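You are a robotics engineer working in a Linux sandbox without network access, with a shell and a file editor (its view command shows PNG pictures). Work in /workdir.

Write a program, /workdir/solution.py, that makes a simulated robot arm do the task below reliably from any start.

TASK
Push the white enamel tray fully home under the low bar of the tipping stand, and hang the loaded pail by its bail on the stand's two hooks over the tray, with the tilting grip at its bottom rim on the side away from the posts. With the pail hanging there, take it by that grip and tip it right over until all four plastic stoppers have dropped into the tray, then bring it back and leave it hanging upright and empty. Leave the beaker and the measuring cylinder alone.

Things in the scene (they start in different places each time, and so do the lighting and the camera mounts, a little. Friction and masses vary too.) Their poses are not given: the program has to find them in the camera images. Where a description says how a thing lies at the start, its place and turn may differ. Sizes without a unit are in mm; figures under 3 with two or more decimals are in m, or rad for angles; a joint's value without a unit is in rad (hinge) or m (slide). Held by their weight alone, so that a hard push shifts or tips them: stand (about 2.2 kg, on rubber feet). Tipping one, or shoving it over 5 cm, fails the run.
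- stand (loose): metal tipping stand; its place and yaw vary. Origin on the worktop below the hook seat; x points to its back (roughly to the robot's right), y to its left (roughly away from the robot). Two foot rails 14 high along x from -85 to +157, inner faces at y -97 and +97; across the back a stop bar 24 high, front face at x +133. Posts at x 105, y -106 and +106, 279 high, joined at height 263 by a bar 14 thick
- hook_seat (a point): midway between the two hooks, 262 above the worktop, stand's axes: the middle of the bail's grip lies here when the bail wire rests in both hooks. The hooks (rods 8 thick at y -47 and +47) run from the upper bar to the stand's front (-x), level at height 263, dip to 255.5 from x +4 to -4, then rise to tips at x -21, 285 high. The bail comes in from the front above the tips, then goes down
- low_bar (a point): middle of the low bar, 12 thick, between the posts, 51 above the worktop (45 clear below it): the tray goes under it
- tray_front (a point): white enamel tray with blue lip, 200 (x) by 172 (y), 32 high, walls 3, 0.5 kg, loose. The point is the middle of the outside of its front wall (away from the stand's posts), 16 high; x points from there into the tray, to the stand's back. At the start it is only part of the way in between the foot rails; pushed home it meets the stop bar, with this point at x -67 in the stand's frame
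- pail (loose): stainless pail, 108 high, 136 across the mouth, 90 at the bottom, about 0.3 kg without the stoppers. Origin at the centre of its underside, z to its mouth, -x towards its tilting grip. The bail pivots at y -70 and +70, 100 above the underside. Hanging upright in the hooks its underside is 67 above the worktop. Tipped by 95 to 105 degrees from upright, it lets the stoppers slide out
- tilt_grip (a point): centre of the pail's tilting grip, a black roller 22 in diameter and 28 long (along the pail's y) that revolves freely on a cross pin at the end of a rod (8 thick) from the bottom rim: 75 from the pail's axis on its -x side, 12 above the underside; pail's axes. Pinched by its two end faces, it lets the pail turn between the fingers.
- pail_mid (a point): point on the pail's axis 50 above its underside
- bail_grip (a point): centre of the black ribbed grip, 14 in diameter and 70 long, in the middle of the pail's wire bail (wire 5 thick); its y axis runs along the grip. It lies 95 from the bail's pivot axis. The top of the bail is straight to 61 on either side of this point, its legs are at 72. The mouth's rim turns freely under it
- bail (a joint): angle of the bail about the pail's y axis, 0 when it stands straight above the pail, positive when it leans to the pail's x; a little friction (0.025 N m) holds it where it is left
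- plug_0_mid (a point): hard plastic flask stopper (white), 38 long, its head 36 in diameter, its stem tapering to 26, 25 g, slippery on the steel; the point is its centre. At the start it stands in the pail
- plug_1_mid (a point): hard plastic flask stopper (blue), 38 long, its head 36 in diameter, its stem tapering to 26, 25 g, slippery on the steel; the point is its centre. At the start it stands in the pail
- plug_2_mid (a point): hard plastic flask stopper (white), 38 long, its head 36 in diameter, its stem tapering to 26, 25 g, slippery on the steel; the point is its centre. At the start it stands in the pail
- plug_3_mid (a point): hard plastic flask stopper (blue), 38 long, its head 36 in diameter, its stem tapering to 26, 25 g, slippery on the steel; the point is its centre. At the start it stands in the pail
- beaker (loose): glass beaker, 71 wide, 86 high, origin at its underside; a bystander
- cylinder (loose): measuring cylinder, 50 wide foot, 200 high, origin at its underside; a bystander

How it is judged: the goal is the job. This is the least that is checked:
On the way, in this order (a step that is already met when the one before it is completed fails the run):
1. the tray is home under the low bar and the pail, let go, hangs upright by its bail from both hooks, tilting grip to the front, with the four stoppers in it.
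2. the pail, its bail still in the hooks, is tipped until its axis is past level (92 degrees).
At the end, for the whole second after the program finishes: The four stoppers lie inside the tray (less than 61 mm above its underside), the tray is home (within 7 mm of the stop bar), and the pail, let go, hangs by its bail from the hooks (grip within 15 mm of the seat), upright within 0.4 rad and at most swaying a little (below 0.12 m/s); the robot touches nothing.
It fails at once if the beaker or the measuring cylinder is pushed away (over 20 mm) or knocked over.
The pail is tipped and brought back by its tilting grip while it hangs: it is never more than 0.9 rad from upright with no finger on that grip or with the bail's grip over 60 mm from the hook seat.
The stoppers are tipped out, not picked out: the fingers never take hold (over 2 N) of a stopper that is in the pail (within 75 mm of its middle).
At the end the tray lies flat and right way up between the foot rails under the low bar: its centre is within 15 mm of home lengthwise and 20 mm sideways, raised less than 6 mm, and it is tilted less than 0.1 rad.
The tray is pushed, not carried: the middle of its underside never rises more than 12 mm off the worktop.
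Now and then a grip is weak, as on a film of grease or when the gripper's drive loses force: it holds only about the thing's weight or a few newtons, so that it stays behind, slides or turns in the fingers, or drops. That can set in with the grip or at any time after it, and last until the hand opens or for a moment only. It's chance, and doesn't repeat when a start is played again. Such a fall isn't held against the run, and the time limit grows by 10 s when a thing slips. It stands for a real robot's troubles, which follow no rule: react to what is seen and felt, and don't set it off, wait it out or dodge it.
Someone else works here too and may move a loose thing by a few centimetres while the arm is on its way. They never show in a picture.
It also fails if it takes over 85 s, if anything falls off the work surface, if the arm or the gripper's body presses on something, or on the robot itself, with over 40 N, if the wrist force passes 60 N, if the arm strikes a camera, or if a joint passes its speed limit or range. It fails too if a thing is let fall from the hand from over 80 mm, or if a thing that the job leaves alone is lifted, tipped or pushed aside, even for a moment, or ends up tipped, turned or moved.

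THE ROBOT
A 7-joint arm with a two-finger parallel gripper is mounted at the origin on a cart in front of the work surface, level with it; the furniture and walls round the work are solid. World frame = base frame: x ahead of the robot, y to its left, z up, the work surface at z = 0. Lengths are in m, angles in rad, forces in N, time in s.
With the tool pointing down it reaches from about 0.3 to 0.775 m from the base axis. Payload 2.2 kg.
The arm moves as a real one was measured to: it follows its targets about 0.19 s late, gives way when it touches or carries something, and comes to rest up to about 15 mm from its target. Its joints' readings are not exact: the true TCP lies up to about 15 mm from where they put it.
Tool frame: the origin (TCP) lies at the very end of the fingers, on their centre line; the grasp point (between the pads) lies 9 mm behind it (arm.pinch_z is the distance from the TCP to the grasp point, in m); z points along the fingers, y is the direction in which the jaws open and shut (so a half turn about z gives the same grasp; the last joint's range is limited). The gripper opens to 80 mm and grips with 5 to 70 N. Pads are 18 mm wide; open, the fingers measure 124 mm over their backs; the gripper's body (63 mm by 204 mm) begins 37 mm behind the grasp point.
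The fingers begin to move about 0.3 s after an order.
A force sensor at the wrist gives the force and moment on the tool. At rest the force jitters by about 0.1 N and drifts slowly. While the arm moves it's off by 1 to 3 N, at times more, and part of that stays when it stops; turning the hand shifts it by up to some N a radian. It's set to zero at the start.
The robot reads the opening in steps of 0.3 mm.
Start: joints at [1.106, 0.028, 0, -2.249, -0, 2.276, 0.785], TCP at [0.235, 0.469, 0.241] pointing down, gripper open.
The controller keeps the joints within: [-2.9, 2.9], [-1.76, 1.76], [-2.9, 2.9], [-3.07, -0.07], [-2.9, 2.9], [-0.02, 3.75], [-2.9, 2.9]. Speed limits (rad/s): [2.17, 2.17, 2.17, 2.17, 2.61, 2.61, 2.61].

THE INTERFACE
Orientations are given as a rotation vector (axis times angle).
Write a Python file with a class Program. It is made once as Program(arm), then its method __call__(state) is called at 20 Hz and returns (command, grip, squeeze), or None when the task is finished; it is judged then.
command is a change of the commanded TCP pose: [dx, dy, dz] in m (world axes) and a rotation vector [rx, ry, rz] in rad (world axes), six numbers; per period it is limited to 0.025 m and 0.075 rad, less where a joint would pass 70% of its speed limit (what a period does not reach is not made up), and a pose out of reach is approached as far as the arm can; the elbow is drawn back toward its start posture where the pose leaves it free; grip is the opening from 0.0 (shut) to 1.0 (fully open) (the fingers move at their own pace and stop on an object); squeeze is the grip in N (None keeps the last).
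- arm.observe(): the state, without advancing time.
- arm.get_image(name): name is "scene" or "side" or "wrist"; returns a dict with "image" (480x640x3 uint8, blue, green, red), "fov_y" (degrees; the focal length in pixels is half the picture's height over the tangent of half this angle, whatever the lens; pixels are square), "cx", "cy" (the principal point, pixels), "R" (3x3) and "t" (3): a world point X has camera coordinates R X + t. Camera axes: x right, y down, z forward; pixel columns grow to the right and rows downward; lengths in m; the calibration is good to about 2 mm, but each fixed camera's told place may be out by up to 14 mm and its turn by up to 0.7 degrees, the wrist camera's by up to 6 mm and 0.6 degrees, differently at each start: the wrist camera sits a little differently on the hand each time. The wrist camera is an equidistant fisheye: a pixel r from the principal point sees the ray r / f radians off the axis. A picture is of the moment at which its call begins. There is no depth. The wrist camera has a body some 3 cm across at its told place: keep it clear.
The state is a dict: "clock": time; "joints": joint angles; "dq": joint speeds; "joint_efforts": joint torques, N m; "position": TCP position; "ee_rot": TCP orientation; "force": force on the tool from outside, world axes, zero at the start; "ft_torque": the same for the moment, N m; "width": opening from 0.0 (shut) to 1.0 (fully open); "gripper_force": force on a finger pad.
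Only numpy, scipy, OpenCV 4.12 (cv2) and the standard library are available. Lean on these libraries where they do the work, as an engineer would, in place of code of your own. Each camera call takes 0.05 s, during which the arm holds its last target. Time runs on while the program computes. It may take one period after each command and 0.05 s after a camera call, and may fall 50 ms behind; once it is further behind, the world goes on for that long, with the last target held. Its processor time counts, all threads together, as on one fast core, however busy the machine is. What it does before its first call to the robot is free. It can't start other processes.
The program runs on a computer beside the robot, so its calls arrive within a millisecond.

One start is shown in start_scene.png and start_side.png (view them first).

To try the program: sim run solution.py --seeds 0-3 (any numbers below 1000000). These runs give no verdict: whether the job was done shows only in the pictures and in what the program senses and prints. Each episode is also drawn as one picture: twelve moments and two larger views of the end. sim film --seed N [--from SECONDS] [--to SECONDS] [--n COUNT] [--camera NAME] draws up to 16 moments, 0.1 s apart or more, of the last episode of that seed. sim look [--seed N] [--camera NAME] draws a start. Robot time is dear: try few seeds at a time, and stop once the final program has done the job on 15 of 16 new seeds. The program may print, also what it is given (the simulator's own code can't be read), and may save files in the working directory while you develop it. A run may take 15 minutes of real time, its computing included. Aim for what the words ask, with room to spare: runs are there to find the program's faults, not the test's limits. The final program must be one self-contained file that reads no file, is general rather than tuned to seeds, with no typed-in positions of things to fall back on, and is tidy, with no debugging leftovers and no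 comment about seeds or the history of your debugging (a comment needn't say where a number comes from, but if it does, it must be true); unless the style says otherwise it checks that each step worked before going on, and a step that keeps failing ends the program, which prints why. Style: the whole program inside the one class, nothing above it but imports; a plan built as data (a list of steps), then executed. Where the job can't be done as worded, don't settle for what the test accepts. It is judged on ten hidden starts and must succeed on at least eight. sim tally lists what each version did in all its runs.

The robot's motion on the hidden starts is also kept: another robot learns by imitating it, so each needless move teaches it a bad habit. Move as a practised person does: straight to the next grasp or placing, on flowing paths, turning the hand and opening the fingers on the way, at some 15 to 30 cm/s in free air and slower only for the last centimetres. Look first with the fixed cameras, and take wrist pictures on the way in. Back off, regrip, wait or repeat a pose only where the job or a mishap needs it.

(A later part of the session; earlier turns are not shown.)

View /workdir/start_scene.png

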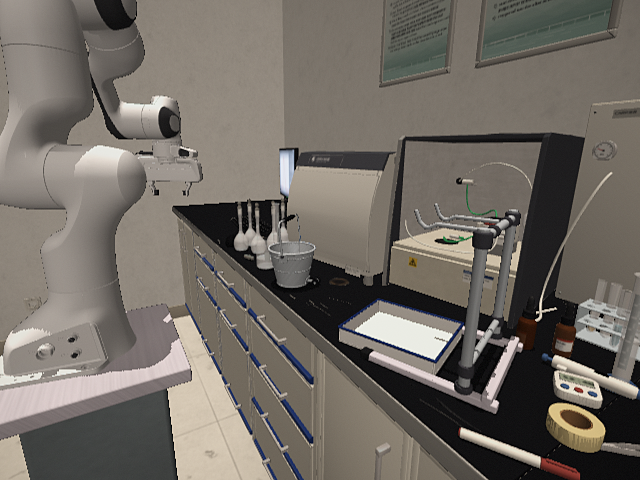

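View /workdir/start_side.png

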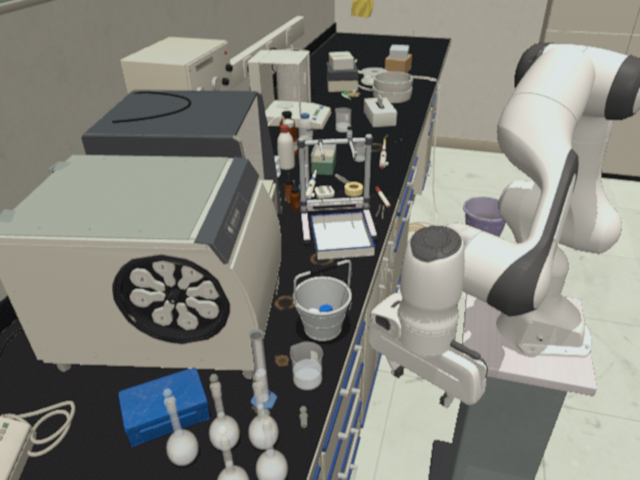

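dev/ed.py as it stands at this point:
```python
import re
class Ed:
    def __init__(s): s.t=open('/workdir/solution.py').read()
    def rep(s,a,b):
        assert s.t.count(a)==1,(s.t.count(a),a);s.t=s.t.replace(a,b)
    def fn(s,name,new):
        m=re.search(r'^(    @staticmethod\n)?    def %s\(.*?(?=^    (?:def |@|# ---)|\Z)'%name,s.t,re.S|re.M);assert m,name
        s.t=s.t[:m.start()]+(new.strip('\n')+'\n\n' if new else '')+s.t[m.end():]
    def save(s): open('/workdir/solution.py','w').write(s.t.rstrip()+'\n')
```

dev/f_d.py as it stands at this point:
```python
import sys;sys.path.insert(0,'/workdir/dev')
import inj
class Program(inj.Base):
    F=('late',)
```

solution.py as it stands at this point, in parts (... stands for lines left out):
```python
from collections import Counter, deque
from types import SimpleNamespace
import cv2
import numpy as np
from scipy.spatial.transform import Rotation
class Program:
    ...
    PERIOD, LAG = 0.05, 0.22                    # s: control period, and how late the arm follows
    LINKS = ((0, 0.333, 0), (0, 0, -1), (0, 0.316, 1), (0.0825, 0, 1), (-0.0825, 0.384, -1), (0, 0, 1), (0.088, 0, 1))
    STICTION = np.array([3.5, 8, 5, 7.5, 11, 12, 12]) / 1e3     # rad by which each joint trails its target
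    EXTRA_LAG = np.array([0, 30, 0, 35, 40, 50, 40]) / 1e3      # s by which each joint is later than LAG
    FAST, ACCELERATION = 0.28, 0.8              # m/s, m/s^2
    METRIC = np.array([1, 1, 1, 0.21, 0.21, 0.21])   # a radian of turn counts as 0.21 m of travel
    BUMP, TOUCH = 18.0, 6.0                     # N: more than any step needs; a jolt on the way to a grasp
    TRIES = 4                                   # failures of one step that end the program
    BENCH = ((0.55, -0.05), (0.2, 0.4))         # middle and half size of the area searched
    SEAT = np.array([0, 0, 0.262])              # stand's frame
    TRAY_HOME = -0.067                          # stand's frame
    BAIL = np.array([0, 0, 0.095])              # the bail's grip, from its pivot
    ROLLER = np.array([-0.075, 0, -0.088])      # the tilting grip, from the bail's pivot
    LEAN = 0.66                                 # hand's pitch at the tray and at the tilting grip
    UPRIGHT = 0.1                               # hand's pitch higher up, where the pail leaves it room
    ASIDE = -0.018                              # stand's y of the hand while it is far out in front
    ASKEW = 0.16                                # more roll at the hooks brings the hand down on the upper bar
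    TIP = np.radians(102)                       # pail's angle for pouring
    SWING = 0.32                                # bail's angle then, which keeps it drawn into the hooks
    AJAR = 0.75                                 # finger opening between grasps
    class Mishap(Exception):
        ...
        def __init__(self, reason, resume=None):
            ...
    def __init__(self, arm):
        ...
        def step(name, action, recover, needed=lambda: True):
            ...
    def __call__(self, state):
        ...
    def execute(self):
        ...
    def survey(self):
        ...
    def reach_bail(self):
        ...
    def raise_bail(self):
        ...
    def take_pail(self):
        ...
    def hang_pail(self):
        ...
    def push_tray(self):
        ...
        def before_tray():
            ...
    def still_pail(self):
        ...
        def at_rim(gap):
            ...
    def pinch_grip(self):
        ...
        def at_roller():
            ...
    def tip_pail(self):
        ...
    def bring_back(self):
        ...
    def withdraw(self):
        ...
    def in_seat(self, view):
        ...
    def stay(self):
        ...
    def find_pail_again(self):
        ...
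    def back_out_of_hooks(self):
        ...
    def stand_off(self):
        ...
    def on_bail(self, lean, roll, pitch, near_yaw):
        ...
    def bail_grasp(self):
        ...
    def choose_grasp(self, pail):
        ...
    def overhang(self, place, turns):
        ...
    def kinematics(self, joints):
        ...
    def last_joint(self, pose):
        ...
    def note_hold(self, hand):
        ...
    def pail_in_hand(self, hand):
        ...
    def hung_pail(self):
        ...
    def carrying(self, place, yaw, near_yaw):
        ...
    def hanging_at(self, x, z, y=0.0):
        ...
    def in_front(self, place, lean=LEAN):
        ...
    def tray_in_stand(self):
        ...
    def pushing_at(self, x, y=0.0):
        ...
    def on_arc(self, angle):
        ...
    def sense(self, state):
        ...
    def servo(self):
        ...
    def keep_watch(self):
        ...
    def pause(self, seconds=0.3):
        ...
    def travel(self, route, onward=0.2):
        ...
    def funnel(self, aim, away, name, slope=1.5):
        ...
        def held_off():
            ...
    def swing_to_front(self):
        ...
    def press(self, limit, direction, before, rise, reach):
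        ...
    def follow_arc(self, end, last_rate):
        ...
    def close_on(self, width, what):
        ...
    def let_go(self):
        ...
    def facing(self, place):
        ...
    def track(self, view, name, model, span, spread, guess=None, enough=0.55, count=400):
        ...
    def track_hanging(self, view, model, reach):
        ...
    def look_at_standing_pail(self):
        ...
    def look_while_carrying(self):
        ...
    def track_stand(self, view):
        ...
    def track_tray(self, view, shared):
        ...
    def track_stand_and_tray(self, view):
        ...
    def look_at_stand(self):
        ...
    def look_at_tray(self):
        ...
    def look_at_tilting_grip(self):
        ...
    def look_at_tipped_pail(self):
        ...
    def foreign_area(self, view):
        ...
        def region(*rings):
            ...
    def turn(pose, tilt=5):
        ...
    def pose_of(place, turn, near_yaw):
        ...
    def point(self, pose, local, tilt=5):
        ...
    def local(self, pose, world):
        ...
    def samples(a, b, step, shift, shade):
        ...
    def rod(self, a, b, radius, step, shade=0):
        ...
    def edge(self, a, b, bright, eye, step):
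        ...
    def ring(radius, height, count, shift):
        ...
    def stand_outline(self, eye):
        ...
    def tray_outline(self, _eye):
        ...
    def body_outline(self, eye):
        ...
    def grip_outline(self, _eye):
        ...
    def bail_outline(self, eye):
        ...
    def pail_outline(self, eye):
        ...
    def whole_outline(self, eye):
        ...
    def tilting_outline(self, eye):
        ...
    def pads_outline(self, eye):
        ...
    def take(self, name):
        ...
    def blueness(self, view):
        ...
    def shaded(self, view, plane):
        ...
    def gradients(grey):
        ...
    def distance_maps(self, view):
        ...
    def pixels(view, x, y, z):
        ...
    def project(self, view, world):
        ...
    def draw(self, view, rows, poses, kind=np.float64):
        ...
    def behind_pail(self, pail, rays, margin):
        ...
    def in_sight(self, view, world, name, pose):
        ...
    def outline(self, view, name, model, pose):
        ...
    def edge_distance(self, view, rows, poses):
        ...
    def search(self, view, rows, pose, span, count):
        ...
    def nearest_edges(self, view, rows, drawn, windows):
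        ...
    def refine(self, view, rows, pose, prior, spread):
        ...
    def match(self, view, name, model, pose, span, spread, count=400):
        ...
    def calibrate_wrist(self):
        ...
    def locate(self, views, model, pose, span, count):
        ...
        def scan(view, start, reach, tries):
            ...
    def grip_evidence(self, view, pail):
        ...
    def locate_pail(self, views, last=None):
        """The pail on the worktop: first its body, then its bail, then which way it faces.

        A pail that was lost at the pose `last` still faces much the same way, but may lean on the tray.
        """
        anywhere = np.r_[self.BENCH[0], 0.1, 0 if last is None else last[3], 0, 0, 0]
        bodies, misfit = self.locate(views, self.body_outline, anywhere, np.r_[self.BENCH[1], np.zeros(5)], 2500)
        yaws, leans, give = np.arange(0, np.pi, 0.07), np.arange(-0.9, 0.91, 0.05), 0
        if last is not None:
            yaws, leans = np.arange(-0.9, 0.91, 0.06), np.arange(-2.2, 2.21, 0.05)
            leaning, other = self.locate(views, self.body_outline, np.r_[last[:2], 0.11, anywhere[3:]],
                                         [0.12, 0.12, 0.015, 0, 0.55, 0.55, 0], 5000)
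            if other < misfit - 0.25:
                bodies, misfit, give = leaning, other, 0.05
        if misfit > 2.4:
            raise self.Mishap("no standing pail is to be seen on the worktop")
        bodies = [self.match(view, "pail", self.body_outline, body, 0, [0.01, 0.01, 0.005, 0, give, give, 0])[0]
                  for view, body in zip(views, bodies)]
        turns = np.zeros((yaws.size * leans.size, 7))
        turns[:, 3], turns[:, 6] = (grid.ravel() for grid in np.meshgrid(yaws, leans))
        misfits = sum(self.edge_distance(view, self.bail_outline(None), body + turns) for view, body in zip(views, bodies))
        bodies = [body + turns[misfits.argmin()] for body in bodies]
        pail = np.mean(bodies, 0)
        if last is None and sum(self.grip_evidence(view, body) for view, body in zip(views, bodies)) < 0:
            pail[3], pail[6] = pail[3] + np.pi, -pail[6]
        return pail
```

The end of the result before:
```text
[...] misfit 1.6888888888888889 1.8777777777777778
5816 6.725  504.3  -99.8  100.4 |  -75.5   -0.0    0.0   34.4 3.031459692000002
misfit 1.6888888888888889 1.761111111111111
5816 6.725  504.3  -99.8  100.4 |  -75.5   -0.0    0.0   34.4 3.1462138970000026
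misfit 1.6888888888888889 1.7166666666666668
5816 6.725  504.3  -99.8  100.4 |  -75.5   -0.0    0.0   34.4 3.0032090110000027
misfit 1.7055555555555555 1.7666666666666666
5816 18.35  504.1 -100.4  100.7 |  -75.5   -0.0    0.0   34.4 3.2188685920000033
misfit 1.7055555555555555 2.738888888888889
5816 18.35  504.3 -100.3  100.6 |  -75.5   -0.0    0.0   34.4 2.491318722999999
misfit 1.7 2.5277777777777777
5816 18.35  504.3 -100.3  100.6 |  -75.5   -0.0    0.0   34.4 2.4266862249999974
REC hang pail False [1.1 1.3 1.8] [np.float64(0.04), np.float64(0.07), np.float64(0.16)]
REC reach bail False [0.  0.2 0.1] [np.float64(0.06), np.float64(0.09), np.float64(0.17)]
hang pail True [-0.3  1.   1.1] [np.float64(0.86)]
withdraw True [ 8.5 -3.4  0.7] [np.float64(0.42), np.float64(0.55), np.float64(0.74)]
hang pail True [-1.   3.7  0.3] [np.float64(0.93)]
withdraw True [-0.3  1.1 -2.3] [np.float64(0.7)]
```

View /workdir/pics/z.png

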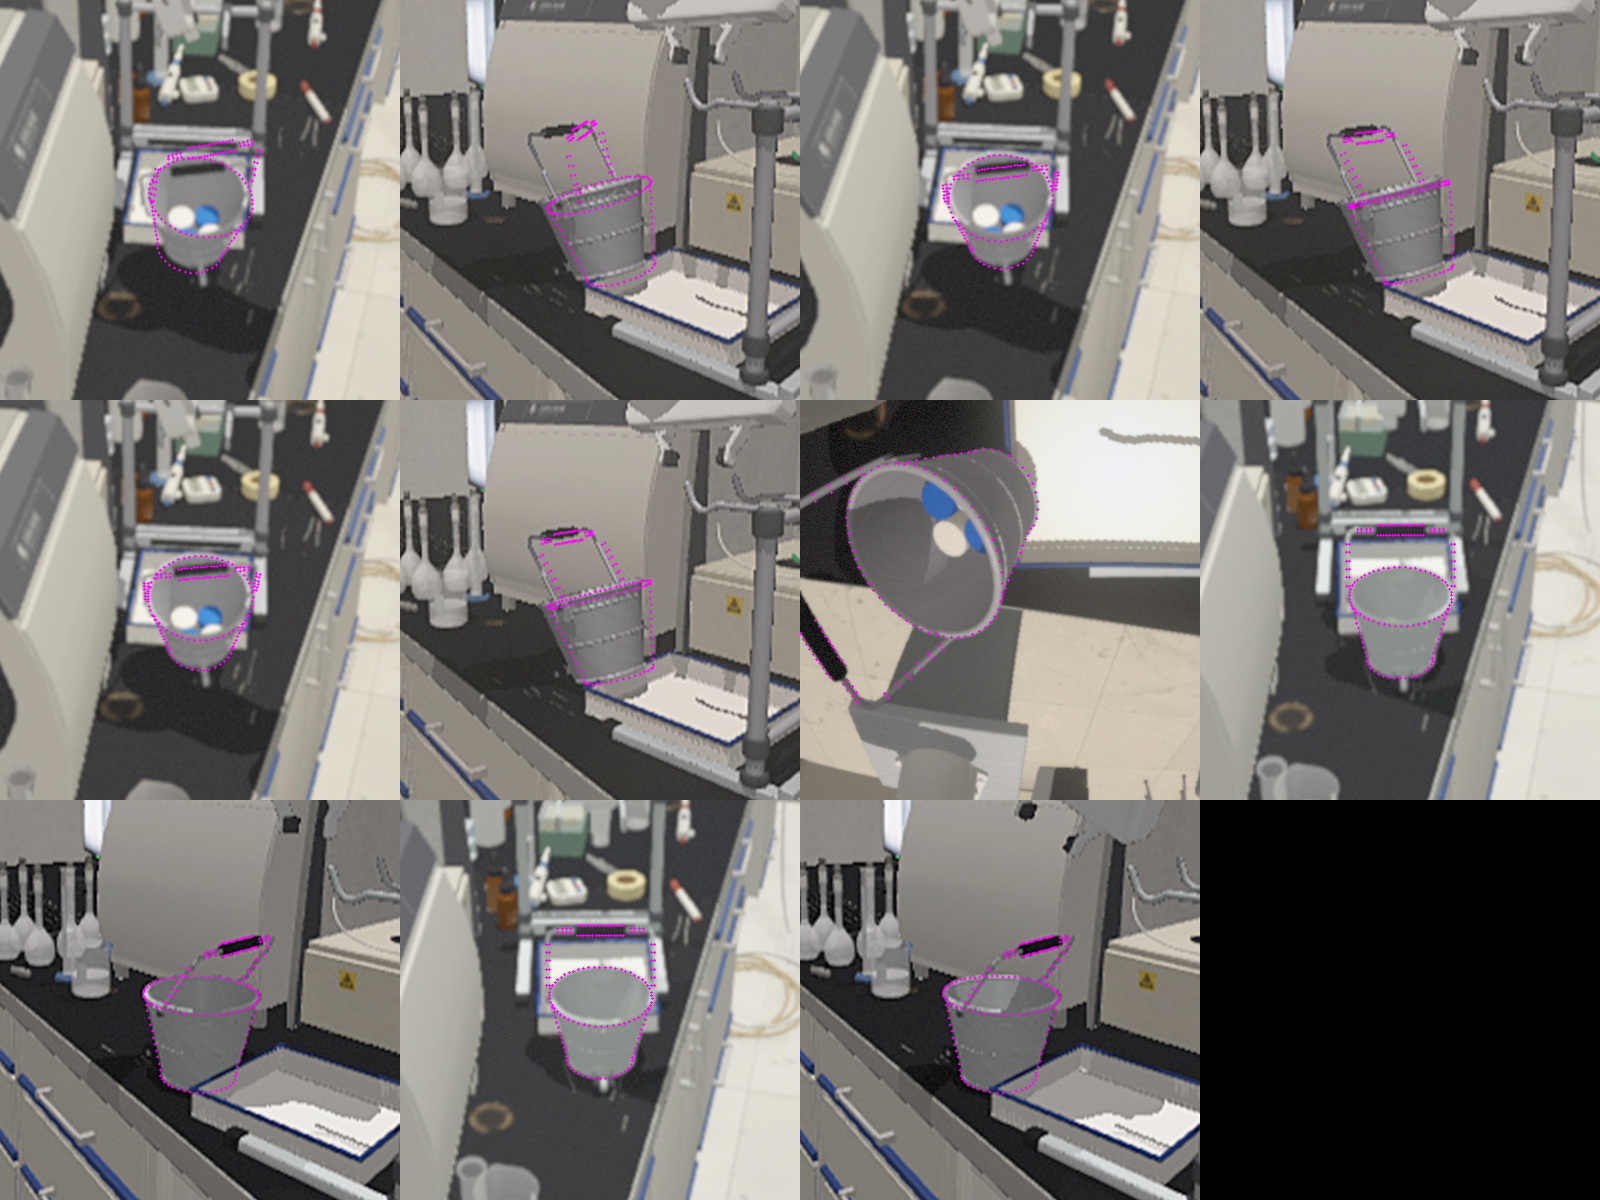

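```bash
cd /workdir/dev && cat > p9.py <<'E'
from ed import Ed
e=Ed()
e.rep('''        if last is not None:
            yaws, leans = np.arange(-0.9, 0.91, 0.06), np.arange(-2.2, 2.21, 0.05)
''','''        if last is not None:
            yaws, leans = np.arange(-0.9, 0.91, 0.06), np.arange(-2.2, 2.21, 0.05)
        if last is not None and misfit > 1.8:
''')
e.save()
E
python3 p9.py; cd ..; rm data/run_*; sim run dev/f_d.py --seeds 14; sed -n 1,345p solution.py
```

```text
seed 14: ran (32.97 s, 0.17 s of it while the program computed)
  peaks (forces smoothed over 0.04 s; joint_speed as a share of its limit): {'wrist_N': 11.93, 'joint_speed': 0.51}
  printed:
    inject late 8.25
    9.1 s, hang pail: it slipped from the fingers
    survey@0.0 reach bail@0.2 take pail@4.7 hang pail@5.7 REC hang pail@9.1 reach bail@10.0 take pail@12.2 hang pail@13.2 push tray@16.9 pinch grip@22.0 tip pail@23.7 bring back@27.4 withdraw@29.8
    data/run_26444460.pkl q7 -1.28..2.85
seed 14 drawn, picture: /workdir/pics/film_41_14.png
1 run
from collections import Counter, deque
from types import SimpleNamespace

import cv2
import numpy as np
from scipy.spatial.transform import Rotation


class Program:
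    """Hangs the pail on the stand, pushes the tray home under it, and tips the stoppers into the tray.

    The pail is hung before the tray is pushed, because it may stand where the hand must be to push.
    Things are found by fitting their outlines to edges: first in the fixed cameras, then in wrist
    pictures taken on the way in, which also cancel the error of the arm's own readings.
    Instruments stand close at the back of the bench, so the wide hand keeps to the robot's side.
    """

    PERIOD, LAG = 0.05, 0.22                    # s: control period, and how late the arm follows
    LINKS = ((0, 0.333, 0), (0, 0, -1), (0, 0.316, 1), (0.0825, 0, 1), (-0.0825, 0.384, -1), (0, 0, 1), (0.088, 0, 1))
    STICTION = np.array([3.5, 8, 5, 7.5, 11, 12, 12]) / 1e3     # rad by which each joint trails its target
    EXTRA_LAG = np.array([0, 30, 0, 35, 40, 50, 40]) / 1e3      # s by which each joint is later than LAG
    FAST, ACCELERATION = 0.28, 0.8              # m/s, m/s^2
    METRIC = np.array([1, 1, 1, 0.21, 0.21, 0.21])   # a radian of turn counts as 0.21 m of travel
    BUMP, TOUCH = 18.0, 6.0                     # N: more than any step needs; a jolt on the way to a grasp
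    TRIES = 4                                   # failures of one step that end the program
    BENCH = ((0.55, -0.05), (0.2, 0.4))         # middle and half size of the area searched

    SEAT = np.array([0, 0, 0.262])              # stand's frame
    TRAY_HOME = -0.067                          # stand's frame
    BAIL = np.array([0, 0, 0.095])              # the bail's grip, from its pivot
    ROLLER = np.array([-0.075, 0, -0.088])      # the tilting grip, from the bail's pivot
    LEAN = 0.66                                 # hand's pitch at the tray and at the tilting grip
    UPRIGHT = 0.1                               # hand's pitch higher up, where the pail leaves it room
    ASIDE = -0.018                              # stand's y of the hand while it is far out in front
    ASKEW = 0.16                                # more roll at the hooks brings the hand down on the upper bar
    TIP = np.radians(102)                       # pail's angle for pouring
    SWING = 0.32                                # bail's angle then, which keeps it drawn into the hooks
    AJAR = 0.75                                 # finger opening between grasps

    class Mishap(Exception):
        """A step did not work; `resume` may name the step to go on from."""

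        def __init__(self, reason, resume=None):
            super().__init__(reason)
            self.resume = resume

    def __init__(self, arm):
        cv2.setNumThreads(0)
        self.arm = arm
        self.random = np.random.default_rng(0)
        self.poses, self.seen_at = {}, {}
        self.goal = self.mount = self.looking = self.grasp = self.hold = self.held_width = self.arc = None
        self.velocity, self.trim, self.slack, self.rates = np.zeros(6), np.zeros(6), np.zeros(7), np.zeros(7)
        self.history, self.forces = deque(maxlen=20), deque(maxlen=6)
        self.grip, self.squeeze = 1.0, 40.0
        self.next_look, self.calm, self.trimming = 0.0, True, True
        self.wary = self.tray_home = self.poured = self.swinging = False

        def step(name, action, recover, needed=lambda: True):
            return SimpleNamespace(name=name, action=action, recover=recover, needed=needed)

        self.plan = [
            step("survey", self.survey, self.pause),
            step("reach bail", self.reach_bail, self.find_pail_again),
            step("raise bail", self.raise_bail, self.find_pail_again, lambda: abs(self.grasp.roll) > self.ASKEW),
            step("take pail", self.take_pail, self.find_pail_again),
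            step("hang pail", self.hang_pail, self.back_out_of_hooks),
            step("push tray", self.push_tray, self.stand_off, lambda: not self.tray_home),
            step("still pail", self.still_pail, self.stand_off, lambda: self.swinging),
            step("pinch grip", self.pinch_grip, self.stand_off, lambda: not self.poured),
            step("tip pail", self.tip_pail, self.stand_off, lambda: not self.poured),
            step("bring back", self.bring_back, self.stand_off, lambda: self.held_width is not None),
            step("withdraw", self.withdraw, self.stay),
        ]
        self.run = self.execute()

    def __call__(self, state):
        self.sense(state)
        try:
            next(self.run)
        except StopIteration:
            return None
        return self.servo(), self.grip, self.squeeze

    def execute(self):
        """Work through the plan. Steps are generators that yield once a period and check their own result."""
        names = [step.name for step in self.plan]
        failures, index = Counter(), 0
        while index < len(self.plan):
            step = self.plan[index]
            try:
                for _ in step.action() if step.needed() else ():
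                    yield
                    self.keep_watch()
                index += 1
            except self.Mishap as mishap:
                failures[step.name] += 1
                print(f"{self.clock:.1f} s, {step.name}: {mishap}")
                self.looking, self.trimming, self.wary, self.velocity = None, True, False, np.zeros(6)
                try:
                    resume = yield from step.recover()
                    if failures[step.name] >= self.TRIES:
                        raise self.Mishap(f"'{step.name}' keeps failing: {mishap}")
                except self.Mishap as fatal:
                    print(f"Giving up: {fatal}")
                    return
                index = names.index(mishap.resume or resume or step.name)

    # ------------------------------------------------------------------ the steps

    def survey(self):
        """Find everything in the fixed cameras."""
        if self.calibrate_wrist() < 0.4:
            raise self.Mishap("the wrist camera does not see the finger pads")
        views = [self.take("side"), self.take("scene")]
        stands, misfit = self.locate(views, self.stand_outline, np.r_[self.BENCH[0], 0, -np.pi / 2, 0, 0, 0],
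                                     np.r_[self.BENCH[1], 0, 0.6, 0, 0, 0], 4000)
        if misfit > 2.5:
            raise self.Mishap("the stand is not to be seen")
        stand = self.poses["stand"] = np.mean(stands, 0)
        between_rails = np.r_[self.point(stand, (self.TRAY_HOME - 0.06, 0, 0)), stand[3:]]
        trays, _ = self.locate([self.blueness(view) for view in views[::-1]], self.tray_outline, between_rails,
                               [0.05, 0.08, 0, 0.12, 0, 0, 0], 400)
        self.poses["tray"] = np.mean(trays, 0)
        self.poses["pail"] = self.locate_pail(views)
        yield

    def reach_bail(self):
        """Come down on the bail's grip with the jaws across it."""
        if abs(self.poses["pail"][6]) > 1.2:
            raise self.Mishap("the bail lies too far over to be taken from above")
        self.grip, self.grasp, self.calm = self.AJAR, None, True
        self.seen_at.clear()
        self.looking, self.wary = self.look_at_standing_pail, True
        yield from self.travel([(self.funnel(self.bail_grasp, np.array([0, 0, 0.095]), "bail"), self.FAST, 0)])
        self.wary = False

    def raise_bail(self):
        """If the hand had no room to line up with the bail, stand the bail up between loose fingers."""
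        self.grip, self.looking, self.trimming, until = 0.23, None, False, self.clock + 1.5
        while self.opening > 0.028 and self.clock < until:
            yield
        lean, grasp, self.trimming = self.poses["pail"][6], self.grasp, True
        yield from self.travel([(lambda: self.on_bail(lean / 2, grasp.roll / 2, grasp.pitch, grasp.yaw), 0.2, 0.012),
                                (lambda: self.on_bail(0, 0, grasp.pitch, grasp.yaw), 0.2, 0)])
        self.poses["pail"][6] = 0

    def take_pail(self):
        yield from self.close_on(0.014, "bail")
        self.note_hold(self.hand)

    def hang_pail(self):
        """Lift the pail, turn it on the way, pass the bail over the hooks' tips and seat it."""
        pail = self.poses["pail"]
        x, y, z = self.local(self.poses["stand"], pail[:3] + self.BAIL) - self.SEAT
        under_hooks = x > -0.075 and z < -0.02
        lift = self.carrying(pail[:3] + self.BAIL + (0, 0, 0.04 if under_hooks else 0.055), pail[3], self.goal[3])
        route = [(lambda: lift, 0.2, 0.006 if under_hooks else 0.03)] if z < 0.03 else []
        if under_hooks:
            route.append((lambda: self.hanging_at(-0.085, z + 0.04), 0.15, 0.015))
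        if x < -0.23:
            route.append((lambda: self.hanging_at(-0.15, 0.04, np.clip(y - 0.015, -0.05, 0)), self.FAST, 0.04))
        if under_hooks or x < -0.04:
            route.append((self.funnel(lambda: self.hanging_at(-0.075, 0.048), np.zeros(3), "stand"), self.FAST, 0.025))
        route.append((self.funnel(lambda: self.hanging_at(0, 0.004), np.array([0, 0, 0.042]), "hooks", 4.0), 0.15, 0.012))
        self.seen_at.clear()
        self.looking = self.look_while_carrying
        yield from self.travel(route, 0.05)
        self.looking, loaded = None, np.mean(self.forces, 0)
        if not (yield from self.press(lambda: self.hanging_at(0, -0.012), np.array([0, 0, -1]), loaded, 2.5, 0.018)):
            raise self.Mishap("the hooks did not take the pail's weight")
        yield from self.let_go()
        self.trimming = True
        above = self.goal + (0, 0, 0.045, 0, 0, 0)
        yield from self.travel([(lambda: above, 0.15, 0.025)], 0.15)
        if not self.in_seat(self.take("wrist")):
            raise self.Mishap("the pail does not hang in the hooks' seat")

    def push_tray(self):
        """Swing down in front of the tray and push it with both fingertips until it meets the stop bar."""
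        def before_tray():
            x, y, _ = self.tray_in_stand()
            return self.pushing_at(x - 0.017, y / 2)

        self.seen_at.pop("tray", None)
        self.looking, self.calm, self.wary = self.look_at_tray, True, True
        yield from self.swing_to_front()
        self.grip, away = 1.0, self.turn(self.poses["stand"]) @ (0, -0.015, 0.1)
        yield from self.travel([(self.funnel(before_tray, away, "tray"), self.FAST, 0.008)], 0.06)
        self.looking, self.wary = None, False
        yield from self.travel([(lambda: self.pushing_at(self.TRAY_HOME - 0.008), 0.2, 0.008)], 0.07)
        along, sliding = self.turn(self.poses["stand"])[:, 0], np.mean(self.forces, 0)
        if not (yield from self.press(lambda: self.pushing_at(self.TRAY_HOME + 0.026), along, sliding, 5, 0.03)):
            raise self.Mishap("the tray did not meet the stop bar")
        stand, (_, y, z) = self.poses["stand"], self.tray_in_stand()
        beyond = (self.hand - self.pushing_at(self.TRAY_HOME))[:3] @ along
        self.poses["tray"] = np.r_[self.point(stand, (self.TRAY_HOME + beyond, y, z)), stand[3:]]
        if beyond < -0.012:
            raise self.Mishap(f"the tray stuck {-1e3 * beyond:.0f} mm short of the stop bar")
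        self.poses["stand"] = stand + np.r_[beyond * along, 0, 0, 0, 0]
        yield from self.travel([(lambda: self.in_front((-0.11, self.ASIDE, z + 0.038)), 0.16, 0.016)])
        self.trimming = True
        yield from self.travel([(lambda: self.in_front((-0.106, self.ASIDE, z + 0.1)), 0.18, 0.025)], 0.1)
        self.tray_home = True

    def still_pail(self):
        """Bring the shut fingers slowly against the rim of the swinging pail, and ease them off again."""
        def at_rim(gap):
            return lambda: self.in_front((-0.077 - gap, 0, 0.17), self.UPRIGHT)

        self.grip, self.looking = 0.0, self.look_at_stand
        yield from self.travel([(at_rim(0.045), 0.2, 0.01), (at_rim(-0.005), 0.035, 0)])
        yield from self.pause(1.2)
        yield from self.travel([(at_rim(0.01), 0.015, 0.002), (at_rim(0.035), 0.15, 0.01)])
        self.grip, self.looking, self.swinging = self.AJAR, None, False

    def pinch_grip(self):
        """Pinch the tilting grip by its end faces once the pail is still."""
        def at_roller():
            pail = self.poses["pail"] if self.calm else self.hung_pail()
            return self.in_front(self.local(self.poses["stand"], self.point(pail, self.ROLLER)))

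        self.seen_at.pop("pail", None)
        self.looking, self.grip, self.calm = self.look_at_tilting_grip, self.AJAR, True
        self.poses["pail"] = self.hung_pail()
        yield from self.swing_to_front()
        away = self.turn(self.poses["stand"]) @ (-0.03, -0.012, 0.02)
        yield from self.travel([(self.funnel(at_roller, away, "pail", 2.5), 0.2, 0)])
        self.looking = None
        if self.tray_in_stand()[0] < self.TRAY_HOME - 0.007:
            self.tray_home = False
            raise self.Mishap("the tray is not home", "push tray")
        yield from self.close_on(0.028, "tilting grip")
        self.arc = SimpleNamespace(angle=0.0, slip=np.zeros(3), start=self.local(self.poses["stand"], self.goal[:3]))

    def tip_pail(self):
        """Raise the grip on its arc until the pail is past level, and let the stoppers slide out."""
        self.looking, end = self.look_at_tipped_pail, self.TIP
        for _ in range(3):
            yield from self.follow_arc(end, 0.25)
            since = self.clock
            yield from self.pause(0.8)
            short = self.TIP - (self.poses["pail"][5] - self.poses["stand"][5])
            if self.seen_at["pail"] < since or short < 0.07:
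                break
            end += min(short, 0.08)
        self.poured = True

    def bring_back(self):
        """Lower the grip on the same arc to where the pail hangs by itself, and let go."""
        yield from self.follow_arc(0.0, 1.4)
        self.looking, self.poses["pail"] = None, self.hung_pail()
        yield from self.let_go()

    def withdraw(self):
        """Draw the hand away and up, and look down into the pail from there."""
        route = [(lambda: self.in_front((-0.108, self.ASIDE / 2, 0.125), 0.35), self.FAST, 0.03),
                 (lambda: self.in_front((-0.115, self.ASIDE / 2, 0.27), self.UPRIGHT), self.FAST, 0.05),
                 (lambda: self.in_front((-0.07, 0, 0.325), 0), self.FAST, 0.004)]
        yield from self.travel([leg for leg in route[:2] if leg[0]()[2] > self.goal[2]] + route[2:], 0)
        view = self.take("wrist")
        if not self.in_seat(view):
            raise self.Mishap("the pail does not hang in the hooks' seat", "reach bail")
        if self.track_tray(view, 0) and self.tray_in_stand()[0] < self.TRAY_HOME - 0.006:
            self.tray_home = False
            raise self.Mishap("the tray has left the stop bar", "push tray")
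        self.track_hanging(view, self.whole_outline, 0.2)
        if self.foreign_area(view) > 60:
            self.poured = False
            raise self.Mishap("a stopper is still in the pail", "pinch grip")

    def in_seat(self, view):
        """Whether a picture from above shows the bail's grip, or else the pail under it, where the hooks hold them."""
        self.poses["pail"] = self.hung_pail()
        if self.tray_home:
            self.track_tray(view, 0.035)
        self.track_stand(view)
        seen = (self.track(view, "pail", self.grip_outline, 0, [0.004] * 3 + [0.03, 0.005, 0, 0], self.hung_pail(), 0.7)
                or self.track_hanging(view, self.whole_outline, 0.2))
        return seen and np.linalg.norm((self.poses["pail"] - self.hung_pail())[:3]) < 0.014

    # ------------------------------------------------------------------ after a mishap

    def stay(self):
        yield

    def find_pail_again(self):
        """Open, rise clear of the bail, and see where the pail is now."""
        self.grip, self.held_width, last = self.AJAR, None, self.poses["pail"]
        yield from self.pause(0.9)
        above = np.r_[self.goal[:2], max(self.goal[2], 0.305), self.goal[3:]]
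        yield from self.travel([(lambda: above, 0.2, 0)])
        if self.local(self.poses["stand"], above[:3])[0] > -0.07 and self.in_seat(self.take("wrist")):
            return "push tray"
        views = [self.take("side"), self.take("scene")]
        hung = self.hung_pail()
        if np.mean([self.match(view, "pail", self.body_outline, hung, [0.04, 0.04, 0.02, 0, 0, 0.1, 0],
                               [0.01, 0.01, 0.01, 0, 0.02, 0.1, 0])[1] for view in views]) > 0.55:
            self.poses["pail"] = hung
        else:
            self.poses["pail"] = self.locate_pail(views, last)
        return "reach bail"

    def back_out_of_hooks(self):
        """Lift the bail clear to try again, or go after the pail if the hand has lost it."""
        if self.held_width is None or self.opening < self.held_width / 2:
            return (yield from self.find_pail_again())
        back = self.goal + (0, 0, 0.315 - self.goal[2], 0, 0, 0)
        yield from self.travel([(lambda: back, 0.1, 0.01), (lambda: self.hanging_at(-0.085, 0.05), 0.15, 0)])
        self.poses["pail"] = self.pail_in_hand(self.hand)

    def stand_off(self):
        """Bring the pail back if it is still held, and back away to the front of the stand."""
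        holding, self.held_width = self.held_width, None
        if holding and self.opening > 0.022:
            yield from self.follow_arc(0.0, 1.0)
            yield from self.let_go()
        x, y, z = self.local(self.poses["stand"], self.goal[:3])
        back = self.in_front((min(x - 0.01, -0.108), min(y, self.ASIDE / 2), z + 0.01), self.goal[5])
        above = self.in_front((min(x - 0.01, -0.125), self.ASIDE, 0.17), self.UPRIGHT)
        yield from self.travel([(lambda: back, 0.15, 0.012), (lambda: above, 0.2, 0.02)])
        self.swinging = self.tray_home
        return "still pail" if self.swinging else "push tray"

    # ------------------------------------------------------------------ hand poses
    # The hand's pose is that of the grasp point, with z up along the hand and x towards the camera.

    def on_bail(self, lean, roll, pitch, near_yaw):
        """Hand on the grip of a bail at a lean, its camera over the pail's +y, as it must be at the stand."""
        pail = np.r_[self.poses["pail"][:6], lean]
        turn = self.turn(pail, 6) @ self.turn([0, 0, 0, np.pi / 2, roll, pitch])
        return self.pose_of(self.point(pail, self.BAIL, 6), turn, near_yaw)

    def bail_grasp(self):
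        pail = self.poses["pail"]
        if self.grasp is None or np.abs(pail - self.grasp.pail)[[3, 6]].max() > 0.1:
            self.grasp = self.choose_grasp(pail)
        return self.on_bail(pail[6], self.grasp.roll, self.grasp.pitch, self.grasp.yaw)

    def choose_grasp(self, pail):
        """Line the hand up with the bail as far as the room behind the pail and the last joint's range allow."""
        rolls, pitches = (grid.ravel() for grid in np.meshgrid(
            [0, -0.13, 0.13, -0.35, 0.35, -0.6, 0.6, -0.85, 0.85, -1.1, 1.1, -1.4, 1.4], 0.12 * np.arange(-3, 4)))
        turns = self.turn(pail, 6) @ self.turn(np.c_[np.tile([0, 0, 0, np.pi / 2], (len(rolls), 1)), rolls, pitches])
        costs = (0.3 * np.abs(rolls) + pitches ** 2 + 5 * np.maximum(np.abs(turns[:, 2, 1]) - 0.45, 0) ** 2
```

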